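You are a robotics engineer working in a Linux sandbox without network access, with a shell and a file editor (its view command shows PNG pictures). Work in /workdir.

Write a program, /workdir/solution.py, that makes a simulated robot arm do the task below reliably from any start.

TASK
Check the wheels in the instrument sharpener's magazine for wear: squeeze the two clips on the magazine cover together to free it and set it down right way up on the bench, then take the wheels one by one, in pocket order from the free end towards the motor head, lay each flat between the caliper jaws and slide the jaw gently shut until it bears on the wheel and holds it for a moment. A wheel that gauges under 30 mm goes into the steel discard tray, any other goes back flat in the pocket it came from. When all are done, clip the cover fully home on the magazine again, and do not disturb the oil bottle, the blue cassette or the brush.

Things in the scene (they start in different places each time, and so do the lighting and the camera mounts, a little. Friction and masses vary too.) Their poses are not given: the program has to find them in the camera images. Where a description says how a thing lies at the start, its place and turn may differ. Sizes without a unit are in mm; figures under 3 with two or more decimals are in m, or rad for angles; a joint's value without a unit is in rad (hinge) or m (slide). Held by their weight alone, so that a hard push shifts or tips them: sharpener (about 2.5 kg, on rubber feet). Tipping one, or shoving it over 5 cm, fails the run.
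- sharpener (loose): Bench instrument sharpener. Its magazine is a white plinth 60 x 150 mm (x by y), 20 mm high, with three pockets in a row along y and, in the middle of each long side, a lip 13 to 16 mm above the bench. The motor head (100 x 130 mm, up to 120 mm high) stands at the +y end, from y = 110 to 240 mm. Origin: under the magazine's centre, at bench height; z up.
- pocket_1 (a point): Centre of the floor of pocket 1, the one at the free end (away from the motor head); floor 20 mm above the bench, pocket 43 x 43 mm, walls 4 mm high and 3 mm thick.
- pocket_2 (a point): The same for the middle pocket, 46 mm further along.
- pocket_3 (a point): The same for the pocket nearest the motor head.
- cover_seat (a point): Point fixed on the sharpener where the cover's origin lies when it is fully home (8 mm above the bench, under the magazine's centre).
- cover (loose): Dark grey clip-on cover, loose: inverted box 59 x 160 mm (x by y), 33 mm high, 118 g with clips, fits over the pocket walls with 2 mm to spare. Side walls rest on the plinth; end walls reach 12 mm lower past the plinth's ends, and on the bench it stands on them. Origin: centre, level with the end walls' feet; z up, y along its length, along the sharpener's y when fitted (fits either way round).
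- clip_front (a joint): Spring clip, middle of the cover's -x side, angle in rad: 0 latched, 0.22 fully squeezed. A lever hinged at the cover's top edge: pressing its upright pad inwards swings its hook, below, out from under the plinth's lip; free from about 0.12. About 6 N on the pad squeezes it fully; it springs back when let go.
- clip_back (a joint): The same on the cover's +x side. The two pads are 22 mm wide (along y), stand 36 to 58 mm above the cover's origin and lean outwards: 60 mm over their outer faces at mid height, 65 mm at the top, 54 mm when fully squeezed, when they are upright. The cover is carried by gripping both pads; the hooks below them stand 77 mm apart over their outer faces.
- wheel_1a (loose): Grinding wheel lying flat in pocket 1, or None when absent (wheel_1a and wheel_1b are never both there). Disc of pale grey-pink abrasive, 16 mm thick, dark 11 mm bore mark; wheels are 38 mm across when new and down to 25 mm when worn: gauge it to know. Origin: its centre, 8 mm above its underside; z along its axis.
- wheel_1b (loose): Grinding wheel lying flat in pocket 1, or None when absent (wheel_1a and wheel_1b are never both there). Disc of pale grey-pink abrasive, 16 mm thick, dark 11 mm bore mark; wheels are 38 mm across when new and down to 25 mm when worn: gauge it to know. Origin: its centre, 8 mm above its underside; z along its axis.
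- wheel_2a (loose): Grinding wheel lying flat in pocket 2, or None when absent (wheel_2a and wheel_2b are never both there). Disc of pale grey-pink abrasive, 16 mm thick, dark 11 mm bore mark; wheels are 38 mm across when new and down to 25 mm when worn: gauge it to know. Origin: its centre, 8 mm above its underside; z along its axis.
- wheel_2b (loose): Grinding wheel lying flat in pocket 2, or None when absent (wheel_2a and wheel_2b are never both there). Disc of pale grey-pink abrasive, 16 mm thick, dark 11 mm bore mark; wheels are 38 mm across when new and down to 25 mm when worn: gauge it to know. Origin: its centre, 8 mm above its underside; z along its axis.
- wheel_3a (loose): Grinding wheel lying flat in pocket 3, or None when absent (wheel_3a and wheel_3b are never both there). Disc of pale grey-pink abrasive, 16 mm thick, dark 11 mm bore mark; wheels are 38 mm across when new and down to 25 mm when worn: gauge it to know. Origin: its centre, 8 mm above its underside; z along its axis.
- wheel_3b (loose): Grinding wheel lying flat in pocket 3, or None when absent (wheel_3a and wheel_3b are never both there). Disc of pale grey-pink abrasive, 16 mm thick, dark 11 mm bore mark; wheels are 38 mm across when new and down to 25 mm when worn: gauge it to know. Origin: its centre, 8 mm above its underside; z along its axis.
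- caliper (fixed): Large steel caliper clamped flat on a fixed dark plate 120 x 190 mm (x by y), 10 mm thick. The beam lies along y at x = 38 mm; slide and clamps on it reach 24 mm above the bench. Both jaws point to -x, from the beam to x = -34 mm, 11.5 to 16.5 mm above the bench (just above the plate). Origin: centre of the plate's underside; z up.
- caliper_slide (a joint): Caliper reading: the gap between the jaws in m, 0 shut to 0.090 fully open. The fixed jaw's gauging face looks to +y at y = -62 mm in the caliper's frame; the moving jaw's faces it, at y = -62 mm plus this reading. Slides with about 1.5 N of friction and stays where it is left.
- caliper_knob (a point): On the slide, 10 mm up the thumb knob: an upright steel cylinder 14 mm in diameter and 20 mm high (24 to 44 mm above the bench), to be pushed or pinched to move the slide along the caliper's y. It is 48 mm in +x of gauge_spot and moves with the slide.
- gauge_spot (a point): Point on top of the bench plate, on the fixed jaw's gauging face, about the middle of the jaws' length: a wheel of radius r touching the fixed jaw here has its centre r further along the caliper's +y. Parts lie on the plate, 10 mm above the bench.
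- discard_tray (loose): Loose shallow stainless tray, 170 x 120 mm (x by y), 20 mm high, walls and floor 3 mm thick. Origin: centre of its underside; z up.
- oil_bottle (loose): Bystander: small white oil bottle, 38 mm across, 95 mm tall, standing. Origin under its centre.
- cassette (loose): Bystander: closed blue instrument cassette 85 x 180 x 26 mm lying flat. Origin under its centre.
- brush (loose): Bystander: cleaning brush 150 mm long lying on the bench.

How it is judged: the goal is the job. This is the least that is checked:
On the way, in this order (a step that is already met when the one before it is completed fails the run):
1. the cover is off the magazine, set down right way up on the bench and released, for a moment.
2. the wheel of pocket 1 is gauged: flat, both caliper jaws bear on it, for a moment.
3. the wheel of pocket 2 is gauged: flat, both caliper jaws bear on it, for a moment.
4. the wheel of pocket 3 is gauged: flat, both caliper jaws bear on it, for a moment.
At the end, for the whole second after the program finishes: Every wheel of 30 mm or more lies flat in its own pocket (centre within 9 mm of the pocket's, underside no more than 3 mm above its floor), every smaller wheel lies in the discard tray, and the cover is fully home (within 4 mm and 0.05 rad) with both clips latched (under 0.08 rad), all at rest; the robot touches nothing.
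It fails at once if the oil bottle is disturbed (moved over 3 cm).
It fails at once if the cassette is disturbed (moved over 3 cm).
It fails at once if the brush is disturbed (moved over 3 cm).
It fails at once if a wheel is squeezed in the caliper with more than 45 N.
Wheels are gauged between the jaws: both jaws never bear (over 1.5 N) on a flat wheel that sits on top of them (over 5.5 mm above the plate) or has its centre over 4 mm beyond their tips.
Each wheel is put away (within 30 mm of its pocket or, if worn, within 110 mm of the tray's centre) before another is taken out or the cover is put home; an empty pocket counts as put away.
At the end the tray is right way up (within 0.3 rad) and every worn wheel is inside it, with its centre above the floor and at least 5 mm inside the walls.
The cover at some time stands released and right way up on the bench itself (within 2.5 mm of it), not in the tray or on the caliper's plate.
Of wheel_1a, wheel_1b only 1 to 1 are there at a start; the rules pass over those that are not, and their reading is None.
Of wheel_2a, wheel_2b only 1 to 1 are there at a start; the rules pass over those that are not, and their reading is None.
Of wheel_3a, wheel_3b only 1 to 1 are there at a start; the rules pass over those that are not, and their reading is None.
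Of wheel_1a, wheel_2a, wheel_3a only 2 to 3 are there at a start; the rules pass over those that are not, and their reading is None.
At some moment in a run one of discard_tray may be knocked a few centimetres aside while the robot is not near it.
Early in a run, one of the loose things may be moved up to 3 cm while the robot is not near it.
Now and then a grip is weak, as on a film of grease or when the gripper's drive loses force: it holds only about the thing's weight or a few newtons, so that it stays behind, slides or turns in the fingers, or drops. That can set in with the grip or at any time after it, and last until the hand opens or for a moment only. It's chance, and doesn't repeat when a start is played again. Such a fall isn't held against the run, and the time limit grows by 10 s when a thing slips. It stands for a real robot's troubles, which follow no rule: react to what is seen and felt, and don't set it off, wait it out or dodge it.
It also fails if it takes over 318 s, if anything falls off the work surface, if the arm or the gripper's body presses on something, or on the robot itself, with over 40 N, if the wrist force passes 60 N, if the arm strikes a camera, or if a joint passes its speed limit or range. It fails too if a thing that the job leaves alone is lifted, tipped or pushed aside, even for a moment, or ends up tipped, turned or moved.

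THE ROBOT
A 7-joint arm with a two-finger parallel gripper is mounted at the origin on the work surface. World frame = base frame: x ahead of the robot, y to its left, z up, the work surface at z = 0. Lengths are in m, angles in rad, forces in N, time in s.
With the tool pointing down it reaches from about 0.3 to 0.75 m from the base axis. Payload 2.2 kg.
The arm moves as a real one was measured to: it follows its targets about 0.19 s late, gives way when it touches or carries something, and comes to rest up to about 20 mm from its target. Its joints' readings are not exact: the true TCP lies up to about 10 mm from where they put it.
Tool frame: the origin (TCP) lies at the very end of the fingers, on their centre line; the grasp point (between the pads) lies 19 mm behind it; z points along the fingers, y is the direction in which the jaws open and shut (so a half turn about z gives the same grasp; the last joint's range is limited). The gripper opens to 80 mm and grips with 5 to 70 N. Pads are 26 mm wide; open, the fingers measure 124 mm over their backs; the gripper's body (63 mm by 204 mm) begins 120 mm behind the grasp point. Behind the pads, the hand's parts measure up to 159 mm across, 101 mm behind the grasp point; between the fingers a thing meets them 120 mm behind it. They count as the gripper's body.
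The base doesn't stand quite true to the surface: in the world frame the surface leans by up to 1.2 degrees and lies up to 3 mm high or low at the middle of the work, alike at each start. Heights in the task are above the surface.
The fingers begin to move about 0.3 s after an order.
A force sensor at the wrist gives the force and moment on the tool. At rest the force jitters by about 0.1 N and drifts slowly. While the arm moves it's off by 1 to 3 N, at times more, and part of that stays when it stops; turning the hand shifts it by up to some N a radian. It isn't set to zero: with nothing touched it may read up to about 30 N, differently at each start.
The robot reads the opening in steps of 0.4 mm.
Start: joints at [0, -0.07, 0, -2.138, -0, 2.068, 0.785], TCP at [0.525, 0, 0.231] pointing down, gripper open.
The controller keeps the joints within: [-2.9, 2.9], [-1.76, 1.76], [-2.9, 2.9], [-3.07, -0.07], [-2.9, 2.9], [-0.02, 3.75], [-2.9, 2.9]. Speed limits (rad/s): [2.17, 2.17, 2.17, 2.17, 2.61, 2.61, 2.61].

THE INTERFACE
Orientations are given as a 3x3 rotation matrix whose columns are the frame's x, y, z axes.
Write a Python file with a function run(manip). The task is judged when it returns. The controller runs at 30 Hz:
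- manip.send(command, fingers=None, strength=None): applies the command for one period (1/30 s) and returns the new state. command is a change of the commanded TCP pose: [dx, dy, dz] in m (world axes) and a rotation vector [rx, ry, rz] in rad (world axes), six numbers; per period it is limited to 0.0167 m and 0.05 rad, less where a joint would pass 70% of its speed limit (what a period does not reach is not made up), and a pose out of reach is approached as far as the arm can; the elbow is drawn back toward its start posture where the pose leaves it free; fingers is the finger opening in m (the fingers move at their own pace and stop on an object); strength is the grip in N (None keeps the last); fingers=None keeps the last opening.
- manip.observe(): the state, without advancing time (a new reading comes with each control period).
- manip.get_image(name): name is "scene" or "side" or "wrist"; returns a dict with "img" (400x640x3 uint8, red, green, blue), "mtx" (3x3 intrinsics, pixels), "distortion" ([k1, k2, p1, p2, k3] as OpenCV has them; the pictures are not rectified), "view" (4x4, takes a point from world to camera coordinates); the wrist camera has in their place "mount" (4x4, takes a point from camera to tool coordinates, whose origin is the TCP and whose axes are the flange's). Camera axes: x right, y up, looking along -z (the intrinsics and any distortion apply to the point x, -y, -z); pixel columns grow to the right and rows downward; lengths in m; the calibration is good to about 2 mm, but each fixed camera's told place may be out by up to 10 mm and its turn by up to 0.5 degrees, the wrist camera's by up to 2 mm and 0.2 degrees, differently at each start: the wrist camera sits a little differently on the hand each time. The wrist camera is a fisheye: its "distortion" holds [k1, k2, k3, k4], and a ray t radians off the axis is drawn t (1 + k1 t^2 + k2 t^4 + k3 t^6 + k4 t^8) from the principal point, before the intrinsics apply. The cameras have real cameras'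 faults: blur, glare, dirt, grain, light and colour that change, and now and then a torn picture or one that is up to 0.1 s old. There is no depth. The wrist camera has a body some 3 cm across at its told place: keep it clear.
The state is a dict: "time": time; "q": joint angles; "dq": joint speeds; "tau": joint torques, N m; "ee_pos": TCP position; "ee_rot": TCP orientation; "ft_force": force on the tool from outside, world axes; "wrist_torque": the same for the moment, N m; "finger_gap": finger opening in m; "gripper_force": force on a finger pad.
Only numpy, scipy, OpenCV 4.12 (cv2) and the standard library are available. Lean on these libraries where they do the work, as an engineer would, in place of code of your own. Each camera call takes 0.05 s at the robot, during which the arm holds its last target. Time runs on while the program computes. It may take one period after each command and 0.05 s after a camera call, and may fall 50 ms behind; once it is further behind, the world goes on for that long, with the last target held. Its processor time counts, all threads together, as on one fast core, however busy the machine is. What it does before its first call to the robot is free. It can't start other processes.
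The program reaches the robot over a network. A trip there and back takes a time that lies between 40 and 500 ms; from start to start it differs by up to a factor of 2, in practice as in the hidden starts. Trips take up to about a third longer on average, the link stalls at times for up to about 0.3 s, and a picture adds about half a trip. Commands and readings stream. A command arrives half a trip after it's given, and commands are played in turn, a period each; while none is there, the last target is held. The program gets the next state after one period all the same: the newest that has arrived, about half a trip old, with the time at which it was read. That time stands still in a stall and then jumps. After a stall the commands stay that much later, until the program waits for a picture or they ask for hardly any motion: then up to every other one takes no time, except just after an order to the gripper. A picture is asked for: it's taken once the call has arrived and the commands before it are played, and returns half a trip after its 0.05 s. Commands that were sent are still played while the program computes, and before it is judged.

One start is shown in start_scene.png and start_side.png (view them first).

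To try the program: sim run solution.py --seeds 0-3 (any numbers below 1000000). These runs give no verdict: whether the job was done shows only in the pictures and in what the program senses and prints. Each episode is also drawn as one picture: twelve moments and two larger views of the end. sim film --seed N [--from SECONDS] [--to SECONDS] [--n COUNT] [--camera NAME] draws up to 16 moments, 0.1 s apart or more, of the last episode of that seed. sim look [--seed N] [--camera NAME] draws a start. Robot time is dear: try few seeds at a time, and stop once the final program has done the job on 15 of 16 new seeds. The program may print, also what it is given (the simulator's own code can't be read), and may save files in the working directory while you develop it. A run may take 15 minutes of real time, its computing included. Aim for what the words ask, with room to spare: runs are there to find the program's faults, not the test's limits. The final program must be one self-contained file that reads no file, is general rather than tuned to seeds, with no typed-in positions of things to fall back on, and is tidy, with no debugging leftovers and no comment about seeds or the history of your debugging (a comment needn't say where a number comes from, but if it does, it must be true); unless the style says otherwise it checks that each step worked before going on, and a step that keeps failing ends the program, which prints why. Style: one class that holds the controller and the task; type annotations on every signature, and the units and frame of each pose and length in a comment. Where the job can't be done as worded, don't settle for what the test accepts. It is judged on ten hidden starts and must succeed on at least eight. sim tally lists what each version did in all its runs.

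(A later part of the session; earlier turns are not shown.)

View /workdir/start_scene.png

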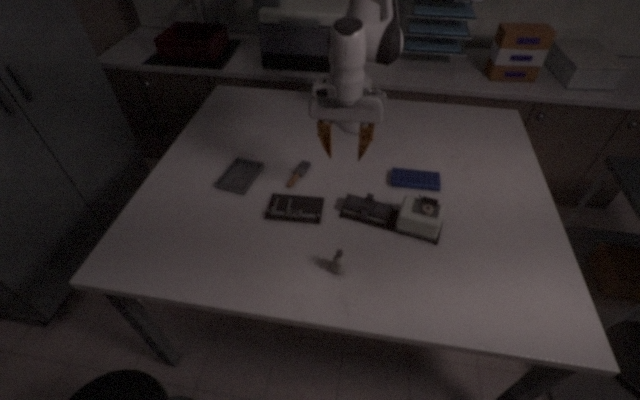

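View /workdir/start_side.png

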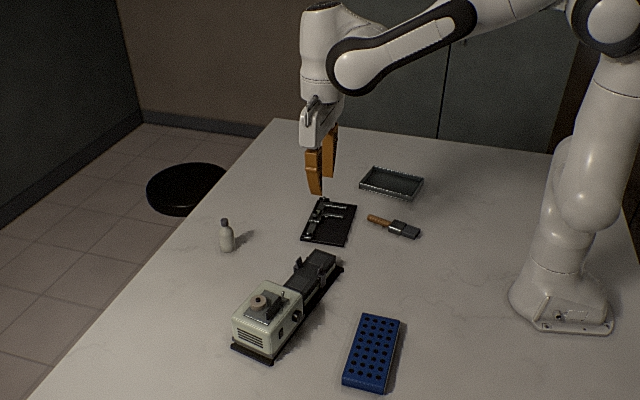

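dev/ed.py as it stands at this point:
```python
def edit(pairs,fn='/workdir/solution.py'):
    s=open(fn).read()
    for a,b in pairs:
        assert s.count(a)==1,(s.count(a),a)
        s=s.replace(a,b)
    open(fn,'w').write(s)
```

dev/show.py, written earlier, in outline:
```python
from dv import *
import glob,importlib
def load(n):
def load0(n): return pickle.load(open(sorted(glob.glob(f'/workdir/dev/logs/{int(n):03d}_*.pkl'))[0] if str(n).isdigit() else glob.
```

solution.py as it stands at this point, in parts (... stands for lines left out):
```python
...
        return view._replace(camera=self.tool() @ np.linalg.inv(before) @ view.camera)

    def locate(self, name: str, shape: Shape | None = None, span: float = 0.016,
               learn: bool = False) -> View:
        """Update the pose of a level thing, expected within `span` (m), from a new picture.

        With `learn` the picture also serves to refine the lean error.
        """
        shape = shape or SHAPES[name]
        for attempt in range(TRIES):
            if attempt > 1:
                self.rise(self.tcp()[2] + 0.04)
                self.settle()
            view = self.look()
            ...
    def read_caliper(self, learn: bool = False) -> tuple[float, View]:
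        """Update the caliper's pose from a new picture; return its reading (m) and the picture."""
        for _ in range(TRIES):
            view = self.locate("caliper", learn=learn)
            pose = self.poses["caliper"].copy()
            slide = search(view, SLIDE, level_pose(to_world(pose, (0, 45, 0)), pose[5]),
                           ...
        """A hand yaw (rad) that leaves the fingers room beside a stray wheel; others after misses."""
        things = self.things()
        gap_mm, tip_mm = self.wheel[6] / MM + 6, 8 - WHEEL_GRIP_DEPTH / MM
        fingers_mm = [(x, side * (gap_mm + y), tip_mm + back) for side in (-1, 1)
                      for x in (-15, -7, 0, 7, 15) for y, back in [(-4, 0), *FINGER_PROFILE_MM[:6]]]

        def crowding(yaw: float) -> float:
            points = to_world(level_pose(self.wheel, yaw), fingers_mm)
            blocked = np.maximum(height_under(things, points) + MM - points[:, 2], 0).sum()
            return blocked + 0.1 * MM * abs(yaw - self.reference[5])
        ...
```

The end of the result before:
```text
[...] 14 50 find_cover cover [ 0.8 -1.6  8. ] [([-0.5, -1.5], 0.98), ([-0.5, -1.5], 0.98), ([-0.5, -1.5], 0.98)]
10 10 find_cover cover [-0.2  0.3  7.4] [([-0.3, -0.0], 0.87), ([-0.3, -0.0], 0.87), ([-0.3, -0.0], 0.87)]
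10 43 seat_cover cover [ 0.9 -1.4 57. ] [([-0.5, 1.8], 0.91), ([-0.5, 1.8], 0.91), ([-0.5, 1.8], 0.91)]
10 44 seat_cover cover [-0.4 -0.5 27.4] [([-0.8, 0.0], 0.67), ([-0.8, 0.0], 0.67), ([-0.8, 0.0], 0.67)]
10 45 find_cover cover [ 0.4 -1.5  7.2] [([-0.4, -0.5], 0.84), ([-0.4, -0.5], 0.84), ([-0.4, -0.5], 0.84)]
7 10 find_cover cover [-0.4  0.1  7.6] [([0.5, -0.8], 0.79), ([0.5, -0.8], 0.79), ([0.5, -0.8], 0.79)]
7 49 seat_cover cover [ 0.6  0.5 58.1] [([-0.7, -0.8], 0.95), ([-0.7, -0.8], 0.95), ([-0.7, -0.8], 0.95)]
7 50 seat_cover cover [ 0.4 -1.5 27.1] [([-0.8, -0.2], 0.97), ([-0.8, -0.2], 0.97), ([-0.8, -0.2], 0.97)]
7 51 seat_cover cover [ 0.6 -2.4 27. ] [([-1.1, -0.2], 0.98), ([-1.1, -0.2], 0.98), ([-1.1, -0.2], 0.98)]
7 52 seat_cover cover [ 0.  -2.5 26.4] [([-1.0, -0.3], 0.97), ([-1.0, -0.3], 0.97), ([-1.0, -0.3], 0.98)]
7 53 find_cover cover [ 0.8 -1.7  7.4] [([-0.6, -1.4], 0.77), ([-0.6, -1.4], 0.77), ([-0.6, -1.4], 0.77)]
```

```bash
cd /workdir/dev; python3 - <<'E'
from ed import edit
edit([
('''               learn: bool = False) -> View:
''','''               learn: bool = False, may_rise: bool = True) -> View:
'''),
('''        With `learn` the picture also serves to refine the lean error.
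''','''        With `learn` the picture also serves to refine the lean error. If the thing is not made
        out, the hand `may_rise` for a wider view.
'''),
('            if attempt > 1:\n','            if attempt > 1 and may_rise:\n'),
('self.locate("caliper", learn=learn)','self.locate("caliper", learn=learn, may_rise=self.held_gap is None)'),
('''        fingers_mm = [(x, side * (gap_mm + y), tip_mm + back) for side in (-1, 1)
                      for x in (-15, -7, 0, 7, 15) for y, back in [(-4, 0), *FINGER_PROFILE_MM[:6]]]
''','''        hand_mm = [(x, side * (gap_mm + y), tip_mm + back) for side in (-1, 1)
                   for x in (-15, -7, 0, 7, 15) for y, back in [(-4, 0), *FINGER_PROFILE_MM[:6]]]
        camera_mm = (FLIP @ self.mount)[:3, 3] / MM
        hand_mm += [camera_mm + (x, y, tip_mm - 20) for x in (-20, 20) for y in (-20, 20)]
'''),
('level_pose(self.wheel, yaw), fingers_mm)','level_pose(self.wheel, yaw), hand_mm)'),
])
E
python3 -c "
from show import *
L=load(19);print(L['pics'][0][1]['mount'])"; cd ..; awk 'length>100{print FILENAME": "FNR": "length}' solution.py; python3 -m pyflakes solution.py 2>&1 | head; sed -n '85,160p;300,540p' solution.py
```

```bash
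cd /workdir; sed -n '575,640p;790,1130p' solution.py
```

```text
[[ 0.0004  0.9629  0.2699  0.0801]
 [ 1.     -0.0007  0.0007  0.0158]
 [ 0.0008  0.2699 -0.9629 -0.1846]
 [ 0.      0.      0.      1.    ]]
solution.py: 227: 101
solution.py: 1006: 101
solution.py: 1265: 102
solution.py: 1295: 102
solution.py:13:1: 'typing.Callable' imported but unused
            frame(-17.7, 17.7, -65.6, -26.3, top + 2, 1)]


def cover_solids(lift: float) -> list[list[float]]:
    """The cover's box and its two clips, with its origin raised by `lift` (mm)."""
    return [[-29.5, 29.5, -80, 80, lift, lift + 33, 0], [25, 43, -15, 15, lift, lift + 58, 0],
            [-43, -25, -15, 15, lift, lift + 58, 0]]


BASE_EDGES = [line([(-50, 105), (-50, -68)], 4.6, -1, 3), line([(50, -68), (50, 105)], 4.6, -1, 3),
              line([(-47, -85), (47, -85)], 4.6, -1, 3)]
SKIRT_EDGES = [line([(-40, y), (40, y)], 32, 1) for y in (107.5, 109.5)]  # round the motor head
HEAD_SOLID = [-52, 52, 110, 242, 0, 120, 0]
BASE_SOLIDS = [[-50, 50, -85, 245, 0, 4.6, 0], HEAD_SOLID]
PLINTH_EDGES = [line([(30, 16), (30, 75), (-30, 75), (-30, 16)], 20, 1, 15),
                line([(-30, -16), (-30, -75)], 20, 1, 15), line([(30, -75), (30, -16)], 20, 1, 15),
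                line([(30, 75.1), (-30, 75.1)], 4.6, 1)]
PLINTH_SOLIDS = [[-31, 31, -76.5, 75, 0, 20, 0], [-24.5, 24.5, -70.5, 70.5, 20, 24, 0]]
SLIDE_EDGES = [line([(22, -45), (8, -45), (8, -52), (-34, -52), (-34, -62), (22, -62)],
                    16.5, 1, 5, (0, 1)),
               line([(53, -62), (53, -7)], 24, 1, 12, (0, 1)),
               line([(23, -7), (23, -44)], 24, 1, 12, (0, 1)),
               frame(27, 49, -61, -35, 24.5, -1, 0, (0, 1)),
               frame(32, 44, -57, -39, 25.5, 1, 0, (0, 1))]
PLATE_EDGES = [frame(-60, 60, -95, 95, 10, -1, 10),
               line([(28, -62), (-34, -62), (-34, -72), (8, -72), (8, -79), (22, -79)], 16.5, 1, 5),
               line([(47, -77), (47, 77)], 16.5, 1, 5), line([(29, 77), (29, -60)], 16.5, 1, 5)]
CALIPER_SOLIDS = [[-60, 60, -95, 95, 0, 10, 0], [29, 47, -79, 79, 10, 16.5, 0],
                  [-34, 29, -72, -62, 10, 16.5, 0], [-34, 29, -62, -52, 10, 16.5, 1],
                  [23, 53, -62, -7, 10, 24, 1], [31, 45, -29, -15, 24, 44, 1],
                  [23, 53, -95, -79, 10, 24, 0], [23, 53, 79, 95, 10, 24, 0]]

COVER = drawing(cover_edges(0), cover_solids(0))
CLIP = drawing([frame(28.8, 31.8, -11, 11, 58, 1, 0, (-1, 0))])  # top of the pad on the +x side
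CLOSED_SHARPENER = drawing(BASE_EDGES + cover_edges(8), BASE_SOLIDS + cover_solids(8))
OPEN_SHARPENER = drawing(BASE_EDGES + PLINTH_EDGES, BASE_SOLIDS + PLINTH_SOLIDS)
SHARPENER_BASE = drawing(BASE_EDGES + SKIRT_EDGES)  # what shows past a cover held over it
MOTOR_HEAD = drawing(SKIRT_EDGES, [HEAD_SOLID])
CALIPER = drawing(PLATE_EDGES + SLIDE_EDGES, CALIPER_SOLIDS)
PLATE = drawing(PLATE_EDGES, CALIPER_SOLIDS)
SLIDE = drawing(SLIDE_EDGES)
# The steel tray is mostly darker than the bench, but not where it mirrors a lamp.
TRAY = drawing([frame(-83.5, 83.5, -58.5, 58.5, 20, sign) for sign in (-1, 0)],
               [[82, 85, -60, 60, 0, 20, 0], [-85, -82, -60, 60, 0, 20, 0],
                [-85, 85, 57, 60, 0, 20, 0], [-85, 85, -60, -57, 0, 20, 0]])
CASSETTE = drawing([frame(-90, 90, -42.5, 42.5, 26, -1)], [[-90, 90, -42.5, 42.5, 0, 26, 0]])
BORE = drawing([ring(5.5, 8, -1)])
WHEEL = drawing([ring(5.5, 8, -1), ring(0, 8, 0, 16, True)], [[-17, 17, -17, 17, -8, 8, 0]])
# A wheel on its rim, from above: its axis lies along x.
STANDING_WHEEL = drawing([
    line([(8, 0), (-8, 0)], 0, 1, 0, (0, 1)), line([(-8, 11), (-8, -11)], 6, 1),
    line([(-8, 0), (8, 0)], 0, 1, 0, (0, -1)), line([(8, -11), (8, 11)], 6, 1)])
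SHAPES = {"sharpener": OPEN_SHARPENER, "caliper": PLATE, "tray": TRAY, "cover": COVER,
          "cassette": CASSETTE}

# A finger's thickness against the distance from its tip, and half its width (mm, tool frame).
FINGER_PROFILE_MM = [(1.5, 0), (6.5, 10), (11.5, 20), (16, 30), (20, 40), (26, 60), (39, 82),
                     (42, 125)]
FINGER_HALF_WIDTH_MM = 13


# -------------------------------------------------------------------------------------------------
# Geometry


def matrix(pose: Array) -> Array:
    """The 4x4 transform, own frame to world, of a pose."""
    result = np.eye(4)
    turn = cv2.Rodrigues(pose[5] * UP)[0]
    result[:3, :3] = cv2.Rodrigues(np.array([pose[3], pose[4], 0.0]))[0] @ turn
    result[:3, 3] = pose[:3]
    return result


def pose_of(transform: Array, near_yaw: float) -> Array:
    """The pose of a 4x4 transform, with the yaw that lies nearest `near_yaw`."""
    tone = cv2.GaussianBlur(np.log(view.tone), (0, 0), 0.5 * pixels_per_step)
    slopes = {}
    for z in np.unique(points[:, 2]):
        flat = flatten(view, tone, guess, z, half + margin, step)
        clear = cv2.erode(flatten(view, view.clear, guess, z, half + margin, step), None)
        slope = np.array([cv2.Sobel(flat, -1, 1, 0), cv2.Sobel(flat, -1, 0, 1)]) / 8
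        slopes[z] = slope * (clear / (np.hypot(*slope) + FAINT_EDGE))
    width, height = 2 * half + 1
    xs, ys = np.meshgrid(*(np.arange(-n, n + 1) * step for n in half))
    places = apply(matrix(guess), np.dstack([xs, ys, np.zeros_like(xs)]))
    barred = np.zeros((height, width), np.float32)
    for centre, radius in avoid:
        barred[np.linalg.norm(places[..., :2] - centre[:2], axis=2) < radius] = -np.inf
    best = Fit(guess, 0.0, 0.0)
    for turn in turns:
        spin = cv2.Rodrigues(turn * UP)[0].T
        cells = np.round(points @ spin / step).astype(int) + margin
        total = barred.copy()
        for (x, y, _), (tx, ty, _), z, sign in zip(cells, (shape.along[some] @ spin).tolist(),
                                                   points[:, 2], shape.sign[some].tolist()):
            dx, dy = slopes[z][:, y:y + height, x:x + width]
            inward = tx * dy - ty * dx
            total += sign * inward if sign else np.abs(inward)
        cell = np.unravel_index(np.argmax(total), total.shape)
        score = float(total[cell]) / len(points)
        if score > best.score:
            pose = np.array([*places[cell], *guess[3:5], guess[5] + turn, guess[6]])
            best = Fit(pose, score, score)
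    return best


def visible(view: View, shape: Shape, pose: Array) -> Array:
    """Which of a shape's samples are in the picture and not hidden by the hand or the thing."""
    points = shape.point + pose[6] * shape.shift
    pixels = project(view.camera, apply(matrix(pose), points)).astype(np.float32)
    shown = cv2.remap(view.clear, pixels[None], None, cv2.INTER_NEAREST)[0] > 0
    start = points + 1.2 * MM * UP
    ray = to_local_mm(pose, view.camera[:3, 3]) * MM - start + 1e-9
    for box in shape.solids:
        crossings = (limits_of(box, pose[6])[:, None] - start) / ray
        shown &= np.maximum(crossings.min(0).max(1), 0) > crossings.max(0).min(1)
    return shown


def find_edges(view: View, pixels: Array, along: Array, sign: Array,
               reach: float) -> tuple[Array, Array]:
    """Offset (px, inwards) and relative slope of the best edge near each pixel; 0 for none."""
    offsets = np.arange(-reach - 1, reach + 1.25, 0.5)
    across = pixels[:, None] + offsets[:, None] * (along[:, ::-1] * [1, -1])[:, None]
    profile = sum(cv2.remap(view.tone, (across + side * along[:, None]).astype(np.float32), None,
                            cv2.INTER_LINEAR) for side in (-1.5, 0, 1.5)) / 3
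    slope = (profile[:, 2:] - profile[:, :-2]) / (profile.mean(1, keepdims=True) + 1)
    slope = np.where(sign[:, None] == 0, np.abs(slope), sign[:, None] * slope)
    peaks = (slope[:, 1:-1] >= slope[:, :-2]) & (slope[:, 1:-1] > slope[:, 2:])
    nearness = np.exp(-0.7 * (offsets[2:-2] / reach) ** 2)
    merit = np.sqrt(np.maximum(slope[:, 1:-1], 0)) * nearness * peaks
    column, row = merit.argmax(1), np.arange(len(slope))
    before, peak, after = (slope[row, column + k] for k in range(3))
    between = 0.25 * (before - after) / np.minimum(before - 2 * peak + after, -1e-6)
    found = peaks[row, column] & (peak > view.noise)
    return np.where(found, offsets[column + 2] + between, 0), peak * found


def refine(view: View, shape: Shape, start: Array, slack: Sequence[float],
           reach: float = 6.0) -> Fit:
    """Move a shape onto the picture's edges, which lie within `reach` px of it at the start.

    `slack` is how far each entry of the pose may be out. The score is the share of the edges
    along x, or of those along y if that is less, that were found where the shape ends up.
    """
    pose, stiffness = start.copy(), 1 / np.maximum(slack, 1e-7) ** 2
    for window in (reach, 0.7 * reach, 3.0, 2.5, 2.5):
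        shown = visible(view, shape, pose)
        if shown.sum() < 8:
            return Fit(start, 0.0, 0.0)
        point, along, shift, sign, wall = (part[shown] for part in shape[:5])

        def pixels_at(trial: Array, offset: Array | float = 0.0) -> Array:
            return project(view.camera, apply(matrix(trial), point + trial[6] * shift + offset))

        pixels = pixels_at(pose)
        tangent = pixels_at(pose, along * MM) - pixels
        tangent /= np.linalg.norm(tangent, axis=1, keepdims=True)
        inward = tangent[:, ::-1] * [1, -1]
        # Where a wall faces the camera, the edge seen may be its top or its foot.
        wall_px = ((pixels - pixels_at(pose, -np.outer(wall, UP))) * inward).sum(1)
        trust = 1 / (1 + (np.maximum(wall_px, 0) / 1.2) ** 2)
        offset, strength = find_edges(view, pixels, tangent, sign, window)
        slopes = np.array([((pixels_at(pose + 1e-5 * axis) - pixels) * inward).sum(1) / 1e-5
                           for axis in np.eye(7)])
        change = np.zeros(7)
        for _ in range(6):
            miss = offset - change @ slopes
            weighted = slopes * (strength > 0) * trust / (1 + (3 * miss / window) ** 2) ** 2
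            change = np.linalg.solve(weighted @ slopes.T + np.diag(stiffness),
                                     weighted @ offset + stiffness * (start - pose))
        pose += change
    hit = (strength > 0) & (np.abs(offset - change @ slopes) < 1.0)
    lengthwise = np.abs(along[:, 1]) > np.abs(along[:, 0])
    score = min((trust * hit)[group].sum() / (trust[group].sum() + 1)
                for group in (lengthwise, ~lengthwise))
    return Fit(pose, score, np.average(hit * strength / (strength + FAINT_EDGE), weights=trust))


def match(view: View, shape: Shape, guess: Array, span: float,
          slack: Sequence[float] = LEVEL) -> Fit:
    """Fit a shape that lies within `span` (m) of a guess, turned by up to 5 rad per m of span."""
    step = max(2 * MM, span / 25)
    turns = np.arange(-5 * span, 5.01 * span, 20 * step)
    shown = visible(view._replace(clear=np.ones_like(view.clear)), shape, guess)
    outline = Shape(*(part[shown] for part in shape[:5]), shape.solids) if shown.any() else shape
    found = search(view, outline, guess, (span, span), turns - turns.mean(), step).pose
    # Where edges run close together, the grid may have paired them wrongly.
    fits = [refine(view, shape, found + step * np.array([x, y, 0, 0, 0, 0, 0]), slack)
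            for x, y in ((0, 0), (1, 0), (-1, 0), (0, 1), (0, -1))]
    return max(fits, key=lambda fit: fit.contrast)


def match_bore(view: View, guess: Array, span: float) -> Fit:
    """Fit a wheel, by its bore mark, at the height of a guess and within `span` (m) of it."""
    coarse = search(view, BORE, guess, (span, span), [0], 0.8 * MM)
    fit = refine(view, BORE, coarse.pose, SIDEWAYS, 3)
    return fit if coarse.score > 0.4 else fit._replace(score=0.0)


def spot_flat_wheel(view: View, guess: Array, span: Sequence[float],
                    avoid: Sequence[tuple[Array, float]]) -> Array | None:
    """The pose of a flat wheel within `span` (m) of a guess, if there is one; see `search`."""
    light = np.median(view.colour[view.clear > 0][::50], axis=0) + 1
    for _ in range(5):
        coarse = search(view, WHEEL, guess, span, [0], 1.5 * MM, avoid)
        fit = match_bore(view, coarse.pose, 0.003)
        face = project(view.camera, apply(matrix(fit.pose), ring(9, 8, 0)[:, :3]))
        red, _, blue = (cv2.remap(view.colour, face[None].astype(np.float32), None,
                                  cv2.INTER_LINEAR)[0] / light).T
        even_and_pale = np.percentile(red, 15) > max(0.35, 0.7 * np.percentile(red, 85))
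        if fit.score > GOOD_FIT and even_and_pale and np.median(red - 0.95 * blue) > 0:
            return fit.pose
        avoid = [*avoid, (coarse.pose, 0.012)]
    return None


def spot_standing_wheel(view: View, things: Sequence[tuple[Shape, Array]], guess: Array,
                        span: Sequence[float], avoid: Sequence[tuple[Array, float]] = ()) -> Fit:
    """Fit a wheel on its rim, which hides its bore mark; see `search`.

    On one of the posed `things` it shows by its pink tint, on the bench by its outline.
    """
    colour = np.log(cv2.GaussianBlur(view.colour.astype(np.float32), (0, 0), 2) + 10)
    red, green, blue = cv2.split(colour - np.median(colour[view.clear > 0][::50], axis=0))
    pink = red - green - 0.7 * np.abs(green - blue - 0.01) + 0.2 * np.minimum(red + 0.7, 0)
    wood = cv2.dilate(np.uint8((red - blue > 0.25) & (red > -0.5)), np.ones((17, 17)))
    view = view._replace(clear=view.clear & ~wood)
    tinted = view._replace(tone=np.exp(20 * np.clip(pink, -0.025, 0.05)))
    bench = without(view, things)._replace(tone=np.maximum(view.tone, 0.7 * np.median(view.tone)))
    bench = bench._replace(tone=(bench.tone / 255) ** 3,
                           clear=bench.clear & ~cv2.dilate(np.uint8(pink < -0.04), np.ones((9, 9))))
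    outline = STANDING_WHEEL._replace(sign=0 * STANDING_WHEEL.sign)
    best, turns = Fit(guess, 0.0, 0.0), np.arange(0, np.pi, 0.26)
    for seen, shape in ((tinted, STANDING_WHEEL), (bench, outline)):
        tried = list(avoid)
        for _ in range(4):
            start = search(seen, shape, guess, span, turns, 1.5 * MM, tried).pose
            tried.append((start, 0.005))
            fit = refine(view, outline, start, (0.003, 0.003, 0, 0, 0, 0.2, 0.001), 4)
            inside = project(view.camera, apply(matrix(fit.pose), ring(5, 10, 0)[:, :3]))
            pale, tint = (cv2.remap(image, inside[None].astype(np.float32), None, cv2.INTER_LINEAR)
                          for image in (red, pink))
            if (pale.min() > -0.7 and np.median(tint) > -0.015 and fit.contrast > best.contrast
                    and fit.score > 0.5 and visible(view, outline, fit.pose).mean() > 0.8):
                best = fit
    return best


def map_edges(views: Sequence[View], origin: Array, z: float, half: Array, step: float) -> Array:
    """Which cells of a grid that `flatten` makes have a strong edge in some view.

    Above the bench, an edge counts only if every view of the place has one near it.
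    """
    marked, bare = np.zeros((2, *(2 * half[::-1] + 1)), bool)
    for view in views:
        shown = cv2.erode(flatten(view, view.clear, origin, z, half, step), np.ones((11, 11))) > 0
        smooth = np.log(cv2.GaussianBlur(view.colour, (0, 0), 1.6).astype(np.float32) + 20)
        contrast = cv2.morphologyEx(flatten(view, smooth, origin, z, half, step),
                                    cv2.MORPH_GRADIENT, np.ones((3, 3))).max(2)
        marked |= shown & (contrast > 0.2)
        bare |= shown & (cv2.dilate(contrast, np.ones((9, 9))) < 0.12) & (z > 0)
    return marked & ~bare


def room_for_cover(blocked: Array, clips: float, step: float) -> Array:
    """Distance (m) from the cover to the nearest blocked cell, with its centre on each cell.

    The cells are `step` (m) apart; the clips are taken to measure `clips` (m) across.
    """
    room = cv2.distanceTransform(np.uint8(~blocked), cv2.DIST_L2, 5) * step
    box, middle = (cv2.erode(room, np.ones((round(y / step) | 1, round(x / step) | 1)))
                   for x, y in ((0.06, 0.16), (clips, 0.034)))
    return np.minimum(box, middle)


def plan_parking(views: Sequence[View], things: Sequence[tuple[Shape, Array]],
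                 origin: Array) -> tuple[Array, bool]:
    """A pose for the cover on bare bench, and whether only low things lie on the way there.

    `things` are the known ones, and `origin` is the sharpener's pose.
    """
    step, half = 4 * MM, np.array([125, 125])
    cells = np.dstack(np.meshgrid(*(np.arange(-n, n + 1) for n in half)))
    places = apply(matrix(origin), np.pad(cells * step, ((0, 0), (0, 0), (0, 1))))
    heights = height_under(things, places.reshape(-1, 3)).reshape(places.shape[:2])
    known = np.isfinite(heights)
    unseen = sum(flatten(view, view.clear, origin, 0, half, step) for view in views) == 0
    rest = [without(view, things) for view in views]
    # The white bottle may show by its cap alone.
    caps = map_edges(rest, origin, 0.088, half, step) & ~binary_dilation(known, iterations=6)
    tall = binary_dilation(binary_opening(caps, np.ones((2, 2))) | unseen, iterations=3)
    tall_room = room_for_cover(tall | (heights > 0.08), 0.13, step)  # with the open fingers
    room = room_for_cover(known | map_edges(rest, origin, 0, half, step), 0.084, step)
    room = np.minimum(room, tall_room)
    way = (np.linspace(0.1, 1, 10).reshape(-1, 1, 1, 1) * cells).round().astype(int) + half
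    low_way = tall_room[way[..., 1], way[..., 0]].min(0) > 0.01
    radius, distance = np.linalg.norm(places[..., :2], axis=2), np.linalg.norm(cells, axis=2) * step
    merit = np.minimum(room, 0.04) + 0.02 * low_way - 0.05 * distance
    merit[(room < 0.012) | (radius < 0.33) | (radius > 0.72) | (distance > 0.42)] = -np.inf
    best = np.unravel_index(np.argmax(merit), merit.shape)
    if np.isinf(merit[best]):
        raise RuntimeError("there is no room on the bench for the cover")
    return level_pose(places[best], origin[5]), bool(low_way[best])


# -------------------------------------------------------------------------------------------------
# The arm

# Modified Denavit-Hartenberg rows (a in m, d in m, alpha in rad).
LINKS = [(0, 0.333, 0), (0, 0, -np.pi / 2), (0, 0.316, np.pi / 2), (0.0825, 0, np.pi / 2),
         (-0.0825, 0.384, -np.pi / 2), (0, 0, np.pi / 2), (0.088, 0, np.pi / 2)]
FLANGE_LENGTH, TOOL_LENGTH = 0.107, 0.2053  # m along the last axis: to the flange, on to the TCP
# The arm is drawn to its target by a spring in each joint and one at the flange, against dry
# friction and some steady loads. The figures were fitted to its readings in test moves.
JOINT_SPRING = np.diag([40.0, 30, 50, 25, 35, 25, 10])  # N m/rad
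```

```text
    radius = np.hypot(*position[:2])
    return np.array([*position[:2] * np.clip(radius, 0.32, 0.73) / radius, position[2]])


def base_axes(position: Array) -> Array:
    """The outward and the sideways direction from the base (columns, world xy) at a position."""
    x, y = position[:2] / np.hypot(*position[:2])
    return np.array([[x, -y], [y, x]])


# -------------------------------------------------------------------------------------------------
# The task

WORN_BELOW = 0.030  # m, caliper reading
SURVEY_POSITIONS = ((0.33, 0.02, 0.38), (0.47, 0.24, 0.37), (0.61, 0.04, 0.36),
                    (0.48, -0.37, 0.36))  # m, world, TCP
TRAVEL_HEIGHT = 0.118  # m, TCP above the bench: a carried wheel clears the oil bottle
HOVER = 0.045  # m, TCP above a wheel's centre while looking at it
POCKETS = [Place("sharpener", (0, y, 28)) for y in (-46, 0, 46)]
TRAY_PLACES = [Place("tray", (x, y, 11)) for x, y in ((0, 14), (-44, -14), (44, -14))]
GAUGE_PLACE = Place("caliper", (-10, -39, 18))  # a new wheel lies 4 mm off the fixed jaw
NEW_RADIUS = 0.019  # m
JAW_OPEN, JAW_OPEN_ENOUGH = 0.056, 0.048  # m, caliper readings
WHEEL_GRIP_DEPTH = 0.0085  # m, fingertips below a wheel's top
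TIPPING_LEAN = 0.75  # rad; the smallest wheel falls flat from 0.57
COVER_GRIP_MM = (0, 0, 41)  # TCP in the cover's frame
# Heights (m) of the carried cover's origin: over the wheels and the knob, and over everything.
COVER_LOW, COVER_HIGH = 0.058, 0.135
FINGER_GIVE = 0.0033  # m: in a firm grip the gap reads short by about this
TRIES = 5


class WheelCheck:
    """The arm's controller and the wheel check that runs on it."""

    def __init__(self, manip: Any) -> None:
        self.manip = manip
        picture = manip.get_image("wrist")
        self.state = manip.observe()
        self.fresh = True  # whether the last period brought a new reading
        self.forces = deque([np.array(self.state["ft_force"])], maxlen=8)  # N, world axes
        # Hand poses as the joints read them (world frame, m and rad).
        self.reference = pose_of(self.tool_reading() @ FLIP, 0.0)  # where the hand should be
        self.command = self.reference  # the arm's target: the sum of the commands sent
        self.expected = self.reference  # the reference as late as the arm follows it
        self.in_transit = deque([self.reference] * ARM_DELAY, maxlen=ARM_DELAY)
        self.slip = np.zeros(7)  # share (-1 to 1) of each joint's friction being made up for
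        self.bias = np.zeros(7)  # N m, further joint torque being made up for
        # The gripper.
        self.opening, self.strength = 0.08, 20.0  # m, N
        self.held_gap: float | None = None  # m, finger gap when the present grip closed
        self.lost_at: Array | None = None  # m, world: the TCP when that grip came up empty
        # The camera.
        self.mount = picture["mount"] @ FLIP  # camera (OpenCV axes) to tool, m
        self.maps = cv2.fisheye.initUndistortRectifyMap(
            picture["mtx"], np.array(picture["distortion"], float), np.eye(3), PINHOLE,
            PICTURE_SIZE, cv2.CV_32FC1)
        # The lean (rad, about the base axes) that the joints read when the hand is square to the
        # bench, and the number of pictures it was taken from.
        self.lean, self.lean_count = np.zeros(2), 0
        # The scene: poses (world frame, m and rad) by name, as last seen.
        self.poses: dict[str, Array] = {}
        self.parking = np.zeros(7)  # pose for the cover while it is off
        self.carry_height = COVER_HIGH  # m, the cover's origin above the bench on its way there
        self.wheel = np.zeros(7)  # pose of the wheel that is being checked
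        self.wheel_place: Place | None = None  # where it lies; None if it has gone astray
        far = np.hypot(*(position[:2] - self.reference[:2])) > 0.11
        if far or abs(yaw - self.reference[5]) > 0.6:
            way = np.linspace(self.reference[:2], position[:2], 30)
            head = to_world(self.poses["sharpener"], (0, 180, 0))[:2]
            over_head = np.linalg.norm(way - head, axis=1).min() < 0.125
            height = self.bench() + TRAVEL_HEIGHT + 0.045 * over_head
            self.rise(height - 8 * MM)
            self.move(np.array([*position[:2], max(height, position[2])]), yaw)
        else:
            self.rise(position[2] - 10 * MM)
        if np.linalg.norm(position[:3] - self.reference[:3]) > 0.1 * MM:
            self.move(position, yaw)
        self.settle(3 * MM)

    def set_fingers(self, opening: float, strength: float) -> float:
        """Move the fingers with the arm held, wait until they stop and return their gap (m)."""
        self.opening, self.strength = opening, strength
        start, gaps = self.state["time"], deque(maxlen=4)
        first_gap = self.state["finger_gap"]
        while self.state["time"] < start + 2:
            self.send(np.zeros(6))
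            gap = self.state["finger_gap"]
            if self.fresh and abs(gap - first_gap) > MM:
                gaps.append(gap)
            if abs(gap - opening) < 1.5 * MM or (len(gaps) == 4 and np.ptp(gaps) < 0.5 * MM):
                break
        return self.state["finger_gap"]

    def grip(self, strength: float) -> float:
        """Close the fingers, start watching the grip and return the width (m) of what they hold."""
        self.held_gap, self.lost_at = None, None
        self.held_gap = self.set_fingers(0.0, strength)
        self.stay_here()
        return self.held_gap + FINGER_GIVE

    def release(self, opening: float) -> None:
        """Open the fingers to `opening` (m) where the hand is."""
        self.held_gap = None
        self.set_fingers(opening, self.strength)
        self.stay_here()

    # ----- Seeing -----

    def look(self) -> View:
        """Take a wrist picture; again if the hand moved meanwhile, as a picture may be old."""
        for _ in range(4):
            before = self.tcp()
            picture = self.manip.get_image("wrist")
            self.state = self.manip.observe()
            if np.linalg.norm(self.tcp() - before) < 0.8 * MM:
                break
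        return make_view(picture, self.maps, self.tool(), self.mount, self.state["finger_gap"])

    def learn_lean(self, view: View, shape: Shape, pose: Array) -> View:
        """Refine the lean error from a thing that stands level; return the view corrected."""
        fit = refine(view, shape, pose, LEANING)
        if fit.score < 0.7:
            return view
        before = self.tool()
        self.lean_count += 1
        self.lean += base_axes(self.tcp()).T @ fit.pose[3:5] / min(self.lean_count, 3)
        return view._replace(camera=self.tool() @ np.linalg.inv(before) @ view.camera)

    def locate(self, name: str, shape: Shape | None = None, span: float = 0.016,
               learn: bool = False, may_rise: bool = True) -> View:
        """Update the pose of a level thing, expected within `span` (m), from a new picture.

        With `learn` the picture also serves to refine the lean error. If the thing is not made
        out, the hand `may_rise` for a wider view.
        """
        shape = shape or SHAPES[name]
        for attempt in range(TRIES):
            if attempt > 1 and may_rise:
                self.rise(self.tcp()[2] + 0.04)
                self.settle()
            view = self.look()
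            guess = level_pose(self.poses[name], *self.poses[name][5:])
            fit = match(view, shape, guess, span + 0.02 * attempt, LEANING if learn else LEVEL)
            if learn:
                view = self.learn_lean(view, shape, fit.pose)
                fit = match(view, shape, level_pose(fit.pose, *fit.pose[5:]), 0.01)
            if fit.score > GOOD_FIT:
                self.poses[name] = level_pose(fit.pose, *fit.pose[5:])
                return view
        raise RuntimeError(f"cannot make out the {name}")

    def locate_tray(self) -> View:
        """Update the tray's place and turn from a new picture; it may have been knocked aside."""
        for attempt in range(TRIES):
            if attempt > 0:
                self.rise(self.tcp()[2] + 0.04)
                self.settle()
            view = self.look()
            span = 0.08 + 0.02 * attempt
            rest = without(view, [thing for thing in self.things() if thing[0] is not TRAY])
            fit = search(rest, TRAY, self.poses["tray"], (span, span),
                         np.arange(-6 * span, 6.01 * span, 0.04), 3 * MM)
            if fit.score > 0.38 - 0.03 * attempt:
                self.poses["tray"] = fit.pose
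                return view
        raise RuntimeError("cannot make out the tray")

    def survey(self) -> None:
        """Look the bench over from above; find the things on it and room for the cover."""
        views = []
        for position in SURVEY_POSITIONS:
            self.move(np.array(position), 0.0, speed=0.35)
            self.settle(10 * MM)
            views.append(self.look())
        things: list[tuple[Shape, Array]] = []
        for name, shape, turn in (("caliper", PLATE, 1.2), ("sharpener", CLOSED_SHARPENER, 1.2),
                                  ("cassette", CASSETTE, np.pi / 2), ("tray", TRAY, np.pi / 2)):
            fit = max((search(without(view, things), shape,
                              level_pose(view.camera[:3, 3] * (1, 1, 0) - (0.07, 0, 0)),
                              (0.22, 0.4), np.arange(-turn, turn, 0.08), 5 * MM) for view in views),
                      key=lambda candidate: candidate.score)
            if fit.score < 0.38:
                raise RuntimeError(f"cannot find the {name}")
            self.poses[name] = fit.pose
            things.append((shape, fit.pose))
            self.say(f"{name} at {np.round(fit.pose[:2], 3)} m, turned {fit.pose[5]:.2f} rad")
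        self.parking, low_way = plan_parking(views, things, self.poses["sharpener"])
        self.carry_height = COVER_LOW if low_way else COVER_HIGH

    def hand_yaw(self, name: str) -> float:
        """The hand's yaw (rad) for work at a thing.

        The fingers close across the magazine and across the caliper's beam, with the camera over
        the motor head and over the fixed jaw.
        """
        if name == "sharpener":
            return reachable_yaw(self.poses[name], self.poses[name][5] + np.pi / 2)
        return reachable_yaw(self.poses[name], self.poses["caliper"][5] - np.pi / 2)

    # ----- The cover -----

    def seat(self, lift: float = 0.0) -> Array:
        """The cover's pose when it is `lift` (m) above home."""
        sharpener = self.poses["sharpener"]
        return level_pose(to_world(sharpener, (0, 0, 8)) + lift * UP, sharpener[5])

    def find_cover(self) -> View:
        """Hover over the cover, wherever it was left or has fallen, and update its pose."""
        self.opening = 0.08
        for attempt in range(TRIES):
            guess = self.poses["cover"]
            yaw = self.hand_yaw("sharpener")
            yaw += wrap(guess[5] + np.pi / 2 - yaw, np.pi)
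            height = max(guess[2] + 0.105, self.bench() + 0.105 + 0.04 * attempt)
            self.travel(np.array([*guess[:2], height]) - 0.01 * heading(yaw), yaw)
            view = self.look()
            fit = match(view, COVER, guess, 0.016, LEANING)
            if fit.score < 0.7:
                starts = [search(view, COVER, level_pose([*guess[:2], self.bench() + z], guess[5]),
                                 (0.12, 0.12), np.arange(-0.8, 0.81, 0.08), 4 * MM).pose
                          for z in (0, 0.015, 0.03)]
                fits = [refine(view, COVER, refine(view, COVER, start, ASKEW, reach).pose, ASKEW)
                        for start in starts for reach in (8, 16)]
                fit = max([fit, *fits], key=lambda candidate: candidate.score)
            if fit.score > GOOD_FIT:
                self.poses["cover"] = fit.pose
                if np.hypot(*(fit.pose[:2] - self.tcp()[:2])) < 0.035:
                    return view
        raise RuntimeError("cannot find the cover right way up")

    def grip_cover(self) -> bool:
        """Squeeze the clips of the cover, just seen from above, and lift it clear."""
        cover = self.poses["cover"]
        yaw = self.reference[5] + wrap(cover[5] + np.pi / 2 - self.reference[5], np.pi)
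        self.move(to_world(cover, (0, 0, 66)), yaw, cover[3:5])
        self.settle(1.5 * MM)
        if self.feel(to_world(cover, COVER_GRIP_MM), 0.04, 6):
            self.say("the fingers met something above the clips")
            self.ease_off()
            return False
        self.settle(1.5 * MM, 0.5)
        width = self.grip(30)
        if not 0.049 < width < 0.0565:
            self.say(f"the clips are not squeezed: they measure {width / MM:.1f} mm")
        elif self.feel(self.tcp() + 0.018 * UP, 0.035, 10):
            self.say("the cover does not come free")
            self.ease_off()
        elif self.lost_at is not None:
            self.say("the cover stayed behind")
        else:
            self.lift_cover()
            return True
        self.release(0.08)
        return False

    def lift_cover(self) -> None:
        """Raise the cover, which is in the hand, to the height at which it is carried."""
        self.rise(self.bench() + self.carry_height + COVER_GRIP_MM[2] * MM)
        self.settle()

    def see_held_cover(self, view: View) -> Array | None:
        """The pose of the cover if it sits properly in the hand, else None."""
        hand = pose_of(self.tool() @ FLIP, self.reference[5])
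        guess = np.array([*to_world(hand, -np.array(COVER_GRIP_MM)), *hand[3:5],
                          hand[5] - np.pi / 2, 0])
        fit = refine(view, COVER, guess, (0.003, 0.003, 0.004, 0.05, 0.05, 0.02, 0), 10)
        offset_mm = to_local_mm(guess, fit.pose)
        if (self.lost_at is not None or fit.score < GOOD_FIT or abs(offset_mm[2]) > 7
                or np.hypot(*(fit.pose[3:5] - hand[3:5])) > 0.1
                or self.state["finger_gap"] > 0.056):
            return None
        return fit.pose

    def carry_cover(self, held: Array, target: Array) -> None:
        """Move the hand so that the cover, just seen at pose `held`, comes to pose `target`."""
        target = level_pose(target, held[5] + wrap(target[5] - held[5], np.pi))
        hand = pose_of(matrix(target) @ np.linalg.inv(matrix(held)) @ self.tool() @ FLIP,
                       self.reference[5])
        self.move(hand[:3], hand[5], hand[3:5], speed=0.15)

    def let_go_of_cover(self, meant: Array) -> None:
        """Open the hand, and note the cover at the pose `meant` or under the place where it fell."""
        if self.lost_at is not None:
            self.say("the cover slipped out of the fingers")
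            meant = level_pose([*self.lost_at[:2], self.bench()], meant[5])
        self.poses["cover"] = meant
        self.release(0.08)

    def park_cover(self) -> None:
        """Stand the cover, which is in the hand, on the bench."""
        held = self.see_held_cover(self.look())
        if held is not None:
            centred = self.tool()
            self.carry_cover(held, self.parking + [0, 0, self.carry_height, 0, 0, 0, 0])
            # The fingers centre the cover, so what it seems off centre is the camera's error.
            self.mount[1, 3] -= apply(np.linalg.inv(centred), held[:3])[1]
            self.move(self.reference[:3] - (self.carry_height - 0.02) * UP)
        elif self.lost_at is None:
            self.say("the cover has shifted in the fingers")
            self.rise(self.tcp()[2] + 0.02)
            self.move(np.array([*self.parking[:2], self.reference[2]]), self.hand_yaw("sharpener"),
                      speed=0.1)
        if self.lost_at is None:
            self.settle(3 * MM)
            self.feel(np.array([*self.reference[:2], self.parking[2] + 0.022]), 0.02, 3.5)
            self.ease_off()
        self.let_go_of_cover(self.parking)

    def seat_cover(self) -> None:
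        """Lower the cover, which is in the hand, over the magazine and let its clips go."""
        for lift in (self.carry_height - 0.008, 0.020, 0.019, 0.019, 0.019, 0.019):
            view = self.look()
            held = self.see_held_cover(view)
            if held is None:
                self.lift_cover()
                self.park_cover()
                return
            if np.linalg.norm(held[:3] - self.seat()[:3]) < 0.03:
                self.poses["sharpener"] = self.see_base(view, held)
                ends = to_local_mm(self.seat(), to_world(held, [(0, -80, 0), (0, 80, 0)]))
                if np.abs(ends[:, 0]).max() < 0.8 and abs(ends[:, 1].sum()) < 1.6:
                    break
            self.carry_cover(held, self.seat(lift))
            self.settle(0.8 * MM)
        self.feel(self.reference[:3] - 0.028 * UP, 0.016, 4)
        self.ease_off()
        self.let_go_of_cover(self.seat())

    def see_base(self, view: View, cover: Array) -> Array:
        """The sharpener's pose by what a view shows of it past the cover, which is at a pose."""
        fit = match(without(view, [(COVER, cover)]), SHARPENER_BASE, self.poses["sharpener"], 0.003,
                    (0.003, 0.003, 0.0003, 0, 0, 0.02, 0))
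        return fit.pose if fit.score > GOOD_FIT else self.poses["sharpener"]

    def cover_is_home(self, view: View) -> bool:
        """Whether the cover, just seen in a view, is on its seat with both clips sprung back."""
        cover = self.poses["cover"]
        if np.linalg.norm(cover[:3] - self.seat()[:3]) > 0.006:
            return False
        offset_mm = to_local_mm(self.see_base(view, cover), cover) - (0, 0, 8)
        pressed_mm = [refine(view, CLIP, cover + [0, 0, 0, 0, 0, turn, 1.5 * MM],
                             (0,) * 6 + (0.003,), 5).pose[6] / MM for turn in (0, np.pi)]
        self.say(f"the cover is {np.round(offset_mm, 1)} mm from home, "
                 f"its clips are pressed in by {np.round(pressed_mm, 1)} mm")
        return bool(np.abs(offset_mm).max() < 2.8 and max(pressed_mm) < 1.4)

    def take_cover_off(self) -> None:
        """Unclip the cover and stand it on the bench."""
        self.opening = 0.08
        self.travel(to_world(self.poses["sharpener"], (0, -10, 120)), self.hand_yaw("sharpener"))
        self.locate("sharpener", CLOSED_SHARPENER, 0.04, learn=True)
        self.poses["cover"], self.parking[2] = self.seat(), self.bench()
        for _ in range(TRIES + 1):
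            self.find_cover()
            offset = self.poses["cover"] - self.parking
            if (np.hypot(*offset[:2]) < 0.02 and abs(offset[2]) < 0.018
                    and np.hypot(*offset[3:5]) < 0.06):
                self.say("the cover stands on the bench")
                return
            if self.grip_cover():
                self.park_cover()
        raise RuntimeError("cannot get the cover off the magazine and onto the bench")

    def put_cover_on(self) -> None:
        """Clip the cover home on the magazine."""
        for _ in range(TRIES + 1):
            if self.cover_is_home(self.find_cover()):
                return
            if self.grip_cover():
                self.seat_cover()
        raise RuntimeError("cannot clip the cover home")

    # ----- The caliper -----

    def read_caliper(self, learn: bool = False) -> tuple[float, View]:
        """Update the caliper's pose from a new picture; return its reading (m) and the picture."""
        for _ in range(TRIES):
            view = self.locate("caliper", learn=learn, may_rise=self.held_gap is None)
            pose = self.poses["caliper"].copy()
            slide = search(view, SLIDE, level_pose(to_world(pose, (0, 45, 0)), pose[5]),
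                           (0, 0.046), [0], MM)
            pose[6] = to_local_mm(pose, slide.pose)[1] * MM
            fit = refine(view, CALIPER, pose, LEVEL[:6] + (0.003,))
            if fit.score > GOOD_FIT and slide.score > 0.2:
                self.poses["caliper"] = level_pose(fit.pose, *fit.pose[5:])
                return fit.pose[6], view
        raise RuntimeError("cannot read the caliper")

    def knob(self, height_mm: float) -> Array:
        """World position (m) on the thumb knob's axis, at a height above the bench."""
        caliper = self.poses["caliper"]
        return to_world(caliper, (38, caliper[6] / MM - 22, height_mm))

    def pinch_knob(self) -> None:
        """Take the thumb knob between the fingertips."""
        for _ in range(TRIES):
            self.opening = 0.03
            self.travel(self.knob(72) - 0.015 * heading(self.hand_yaw("caliper")),
                        self.hand_yaw("caliper"))
            self.read_caliper(learn=True)
            self.move(self.knob(50), self.hand_yaw("caliper"))
            self.settle()
            if self.feel(self.knob(31), 0.04, 6):
                self.ease_off()
            elif 0.010 < self.grip(20) < 0.019:
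                return
```

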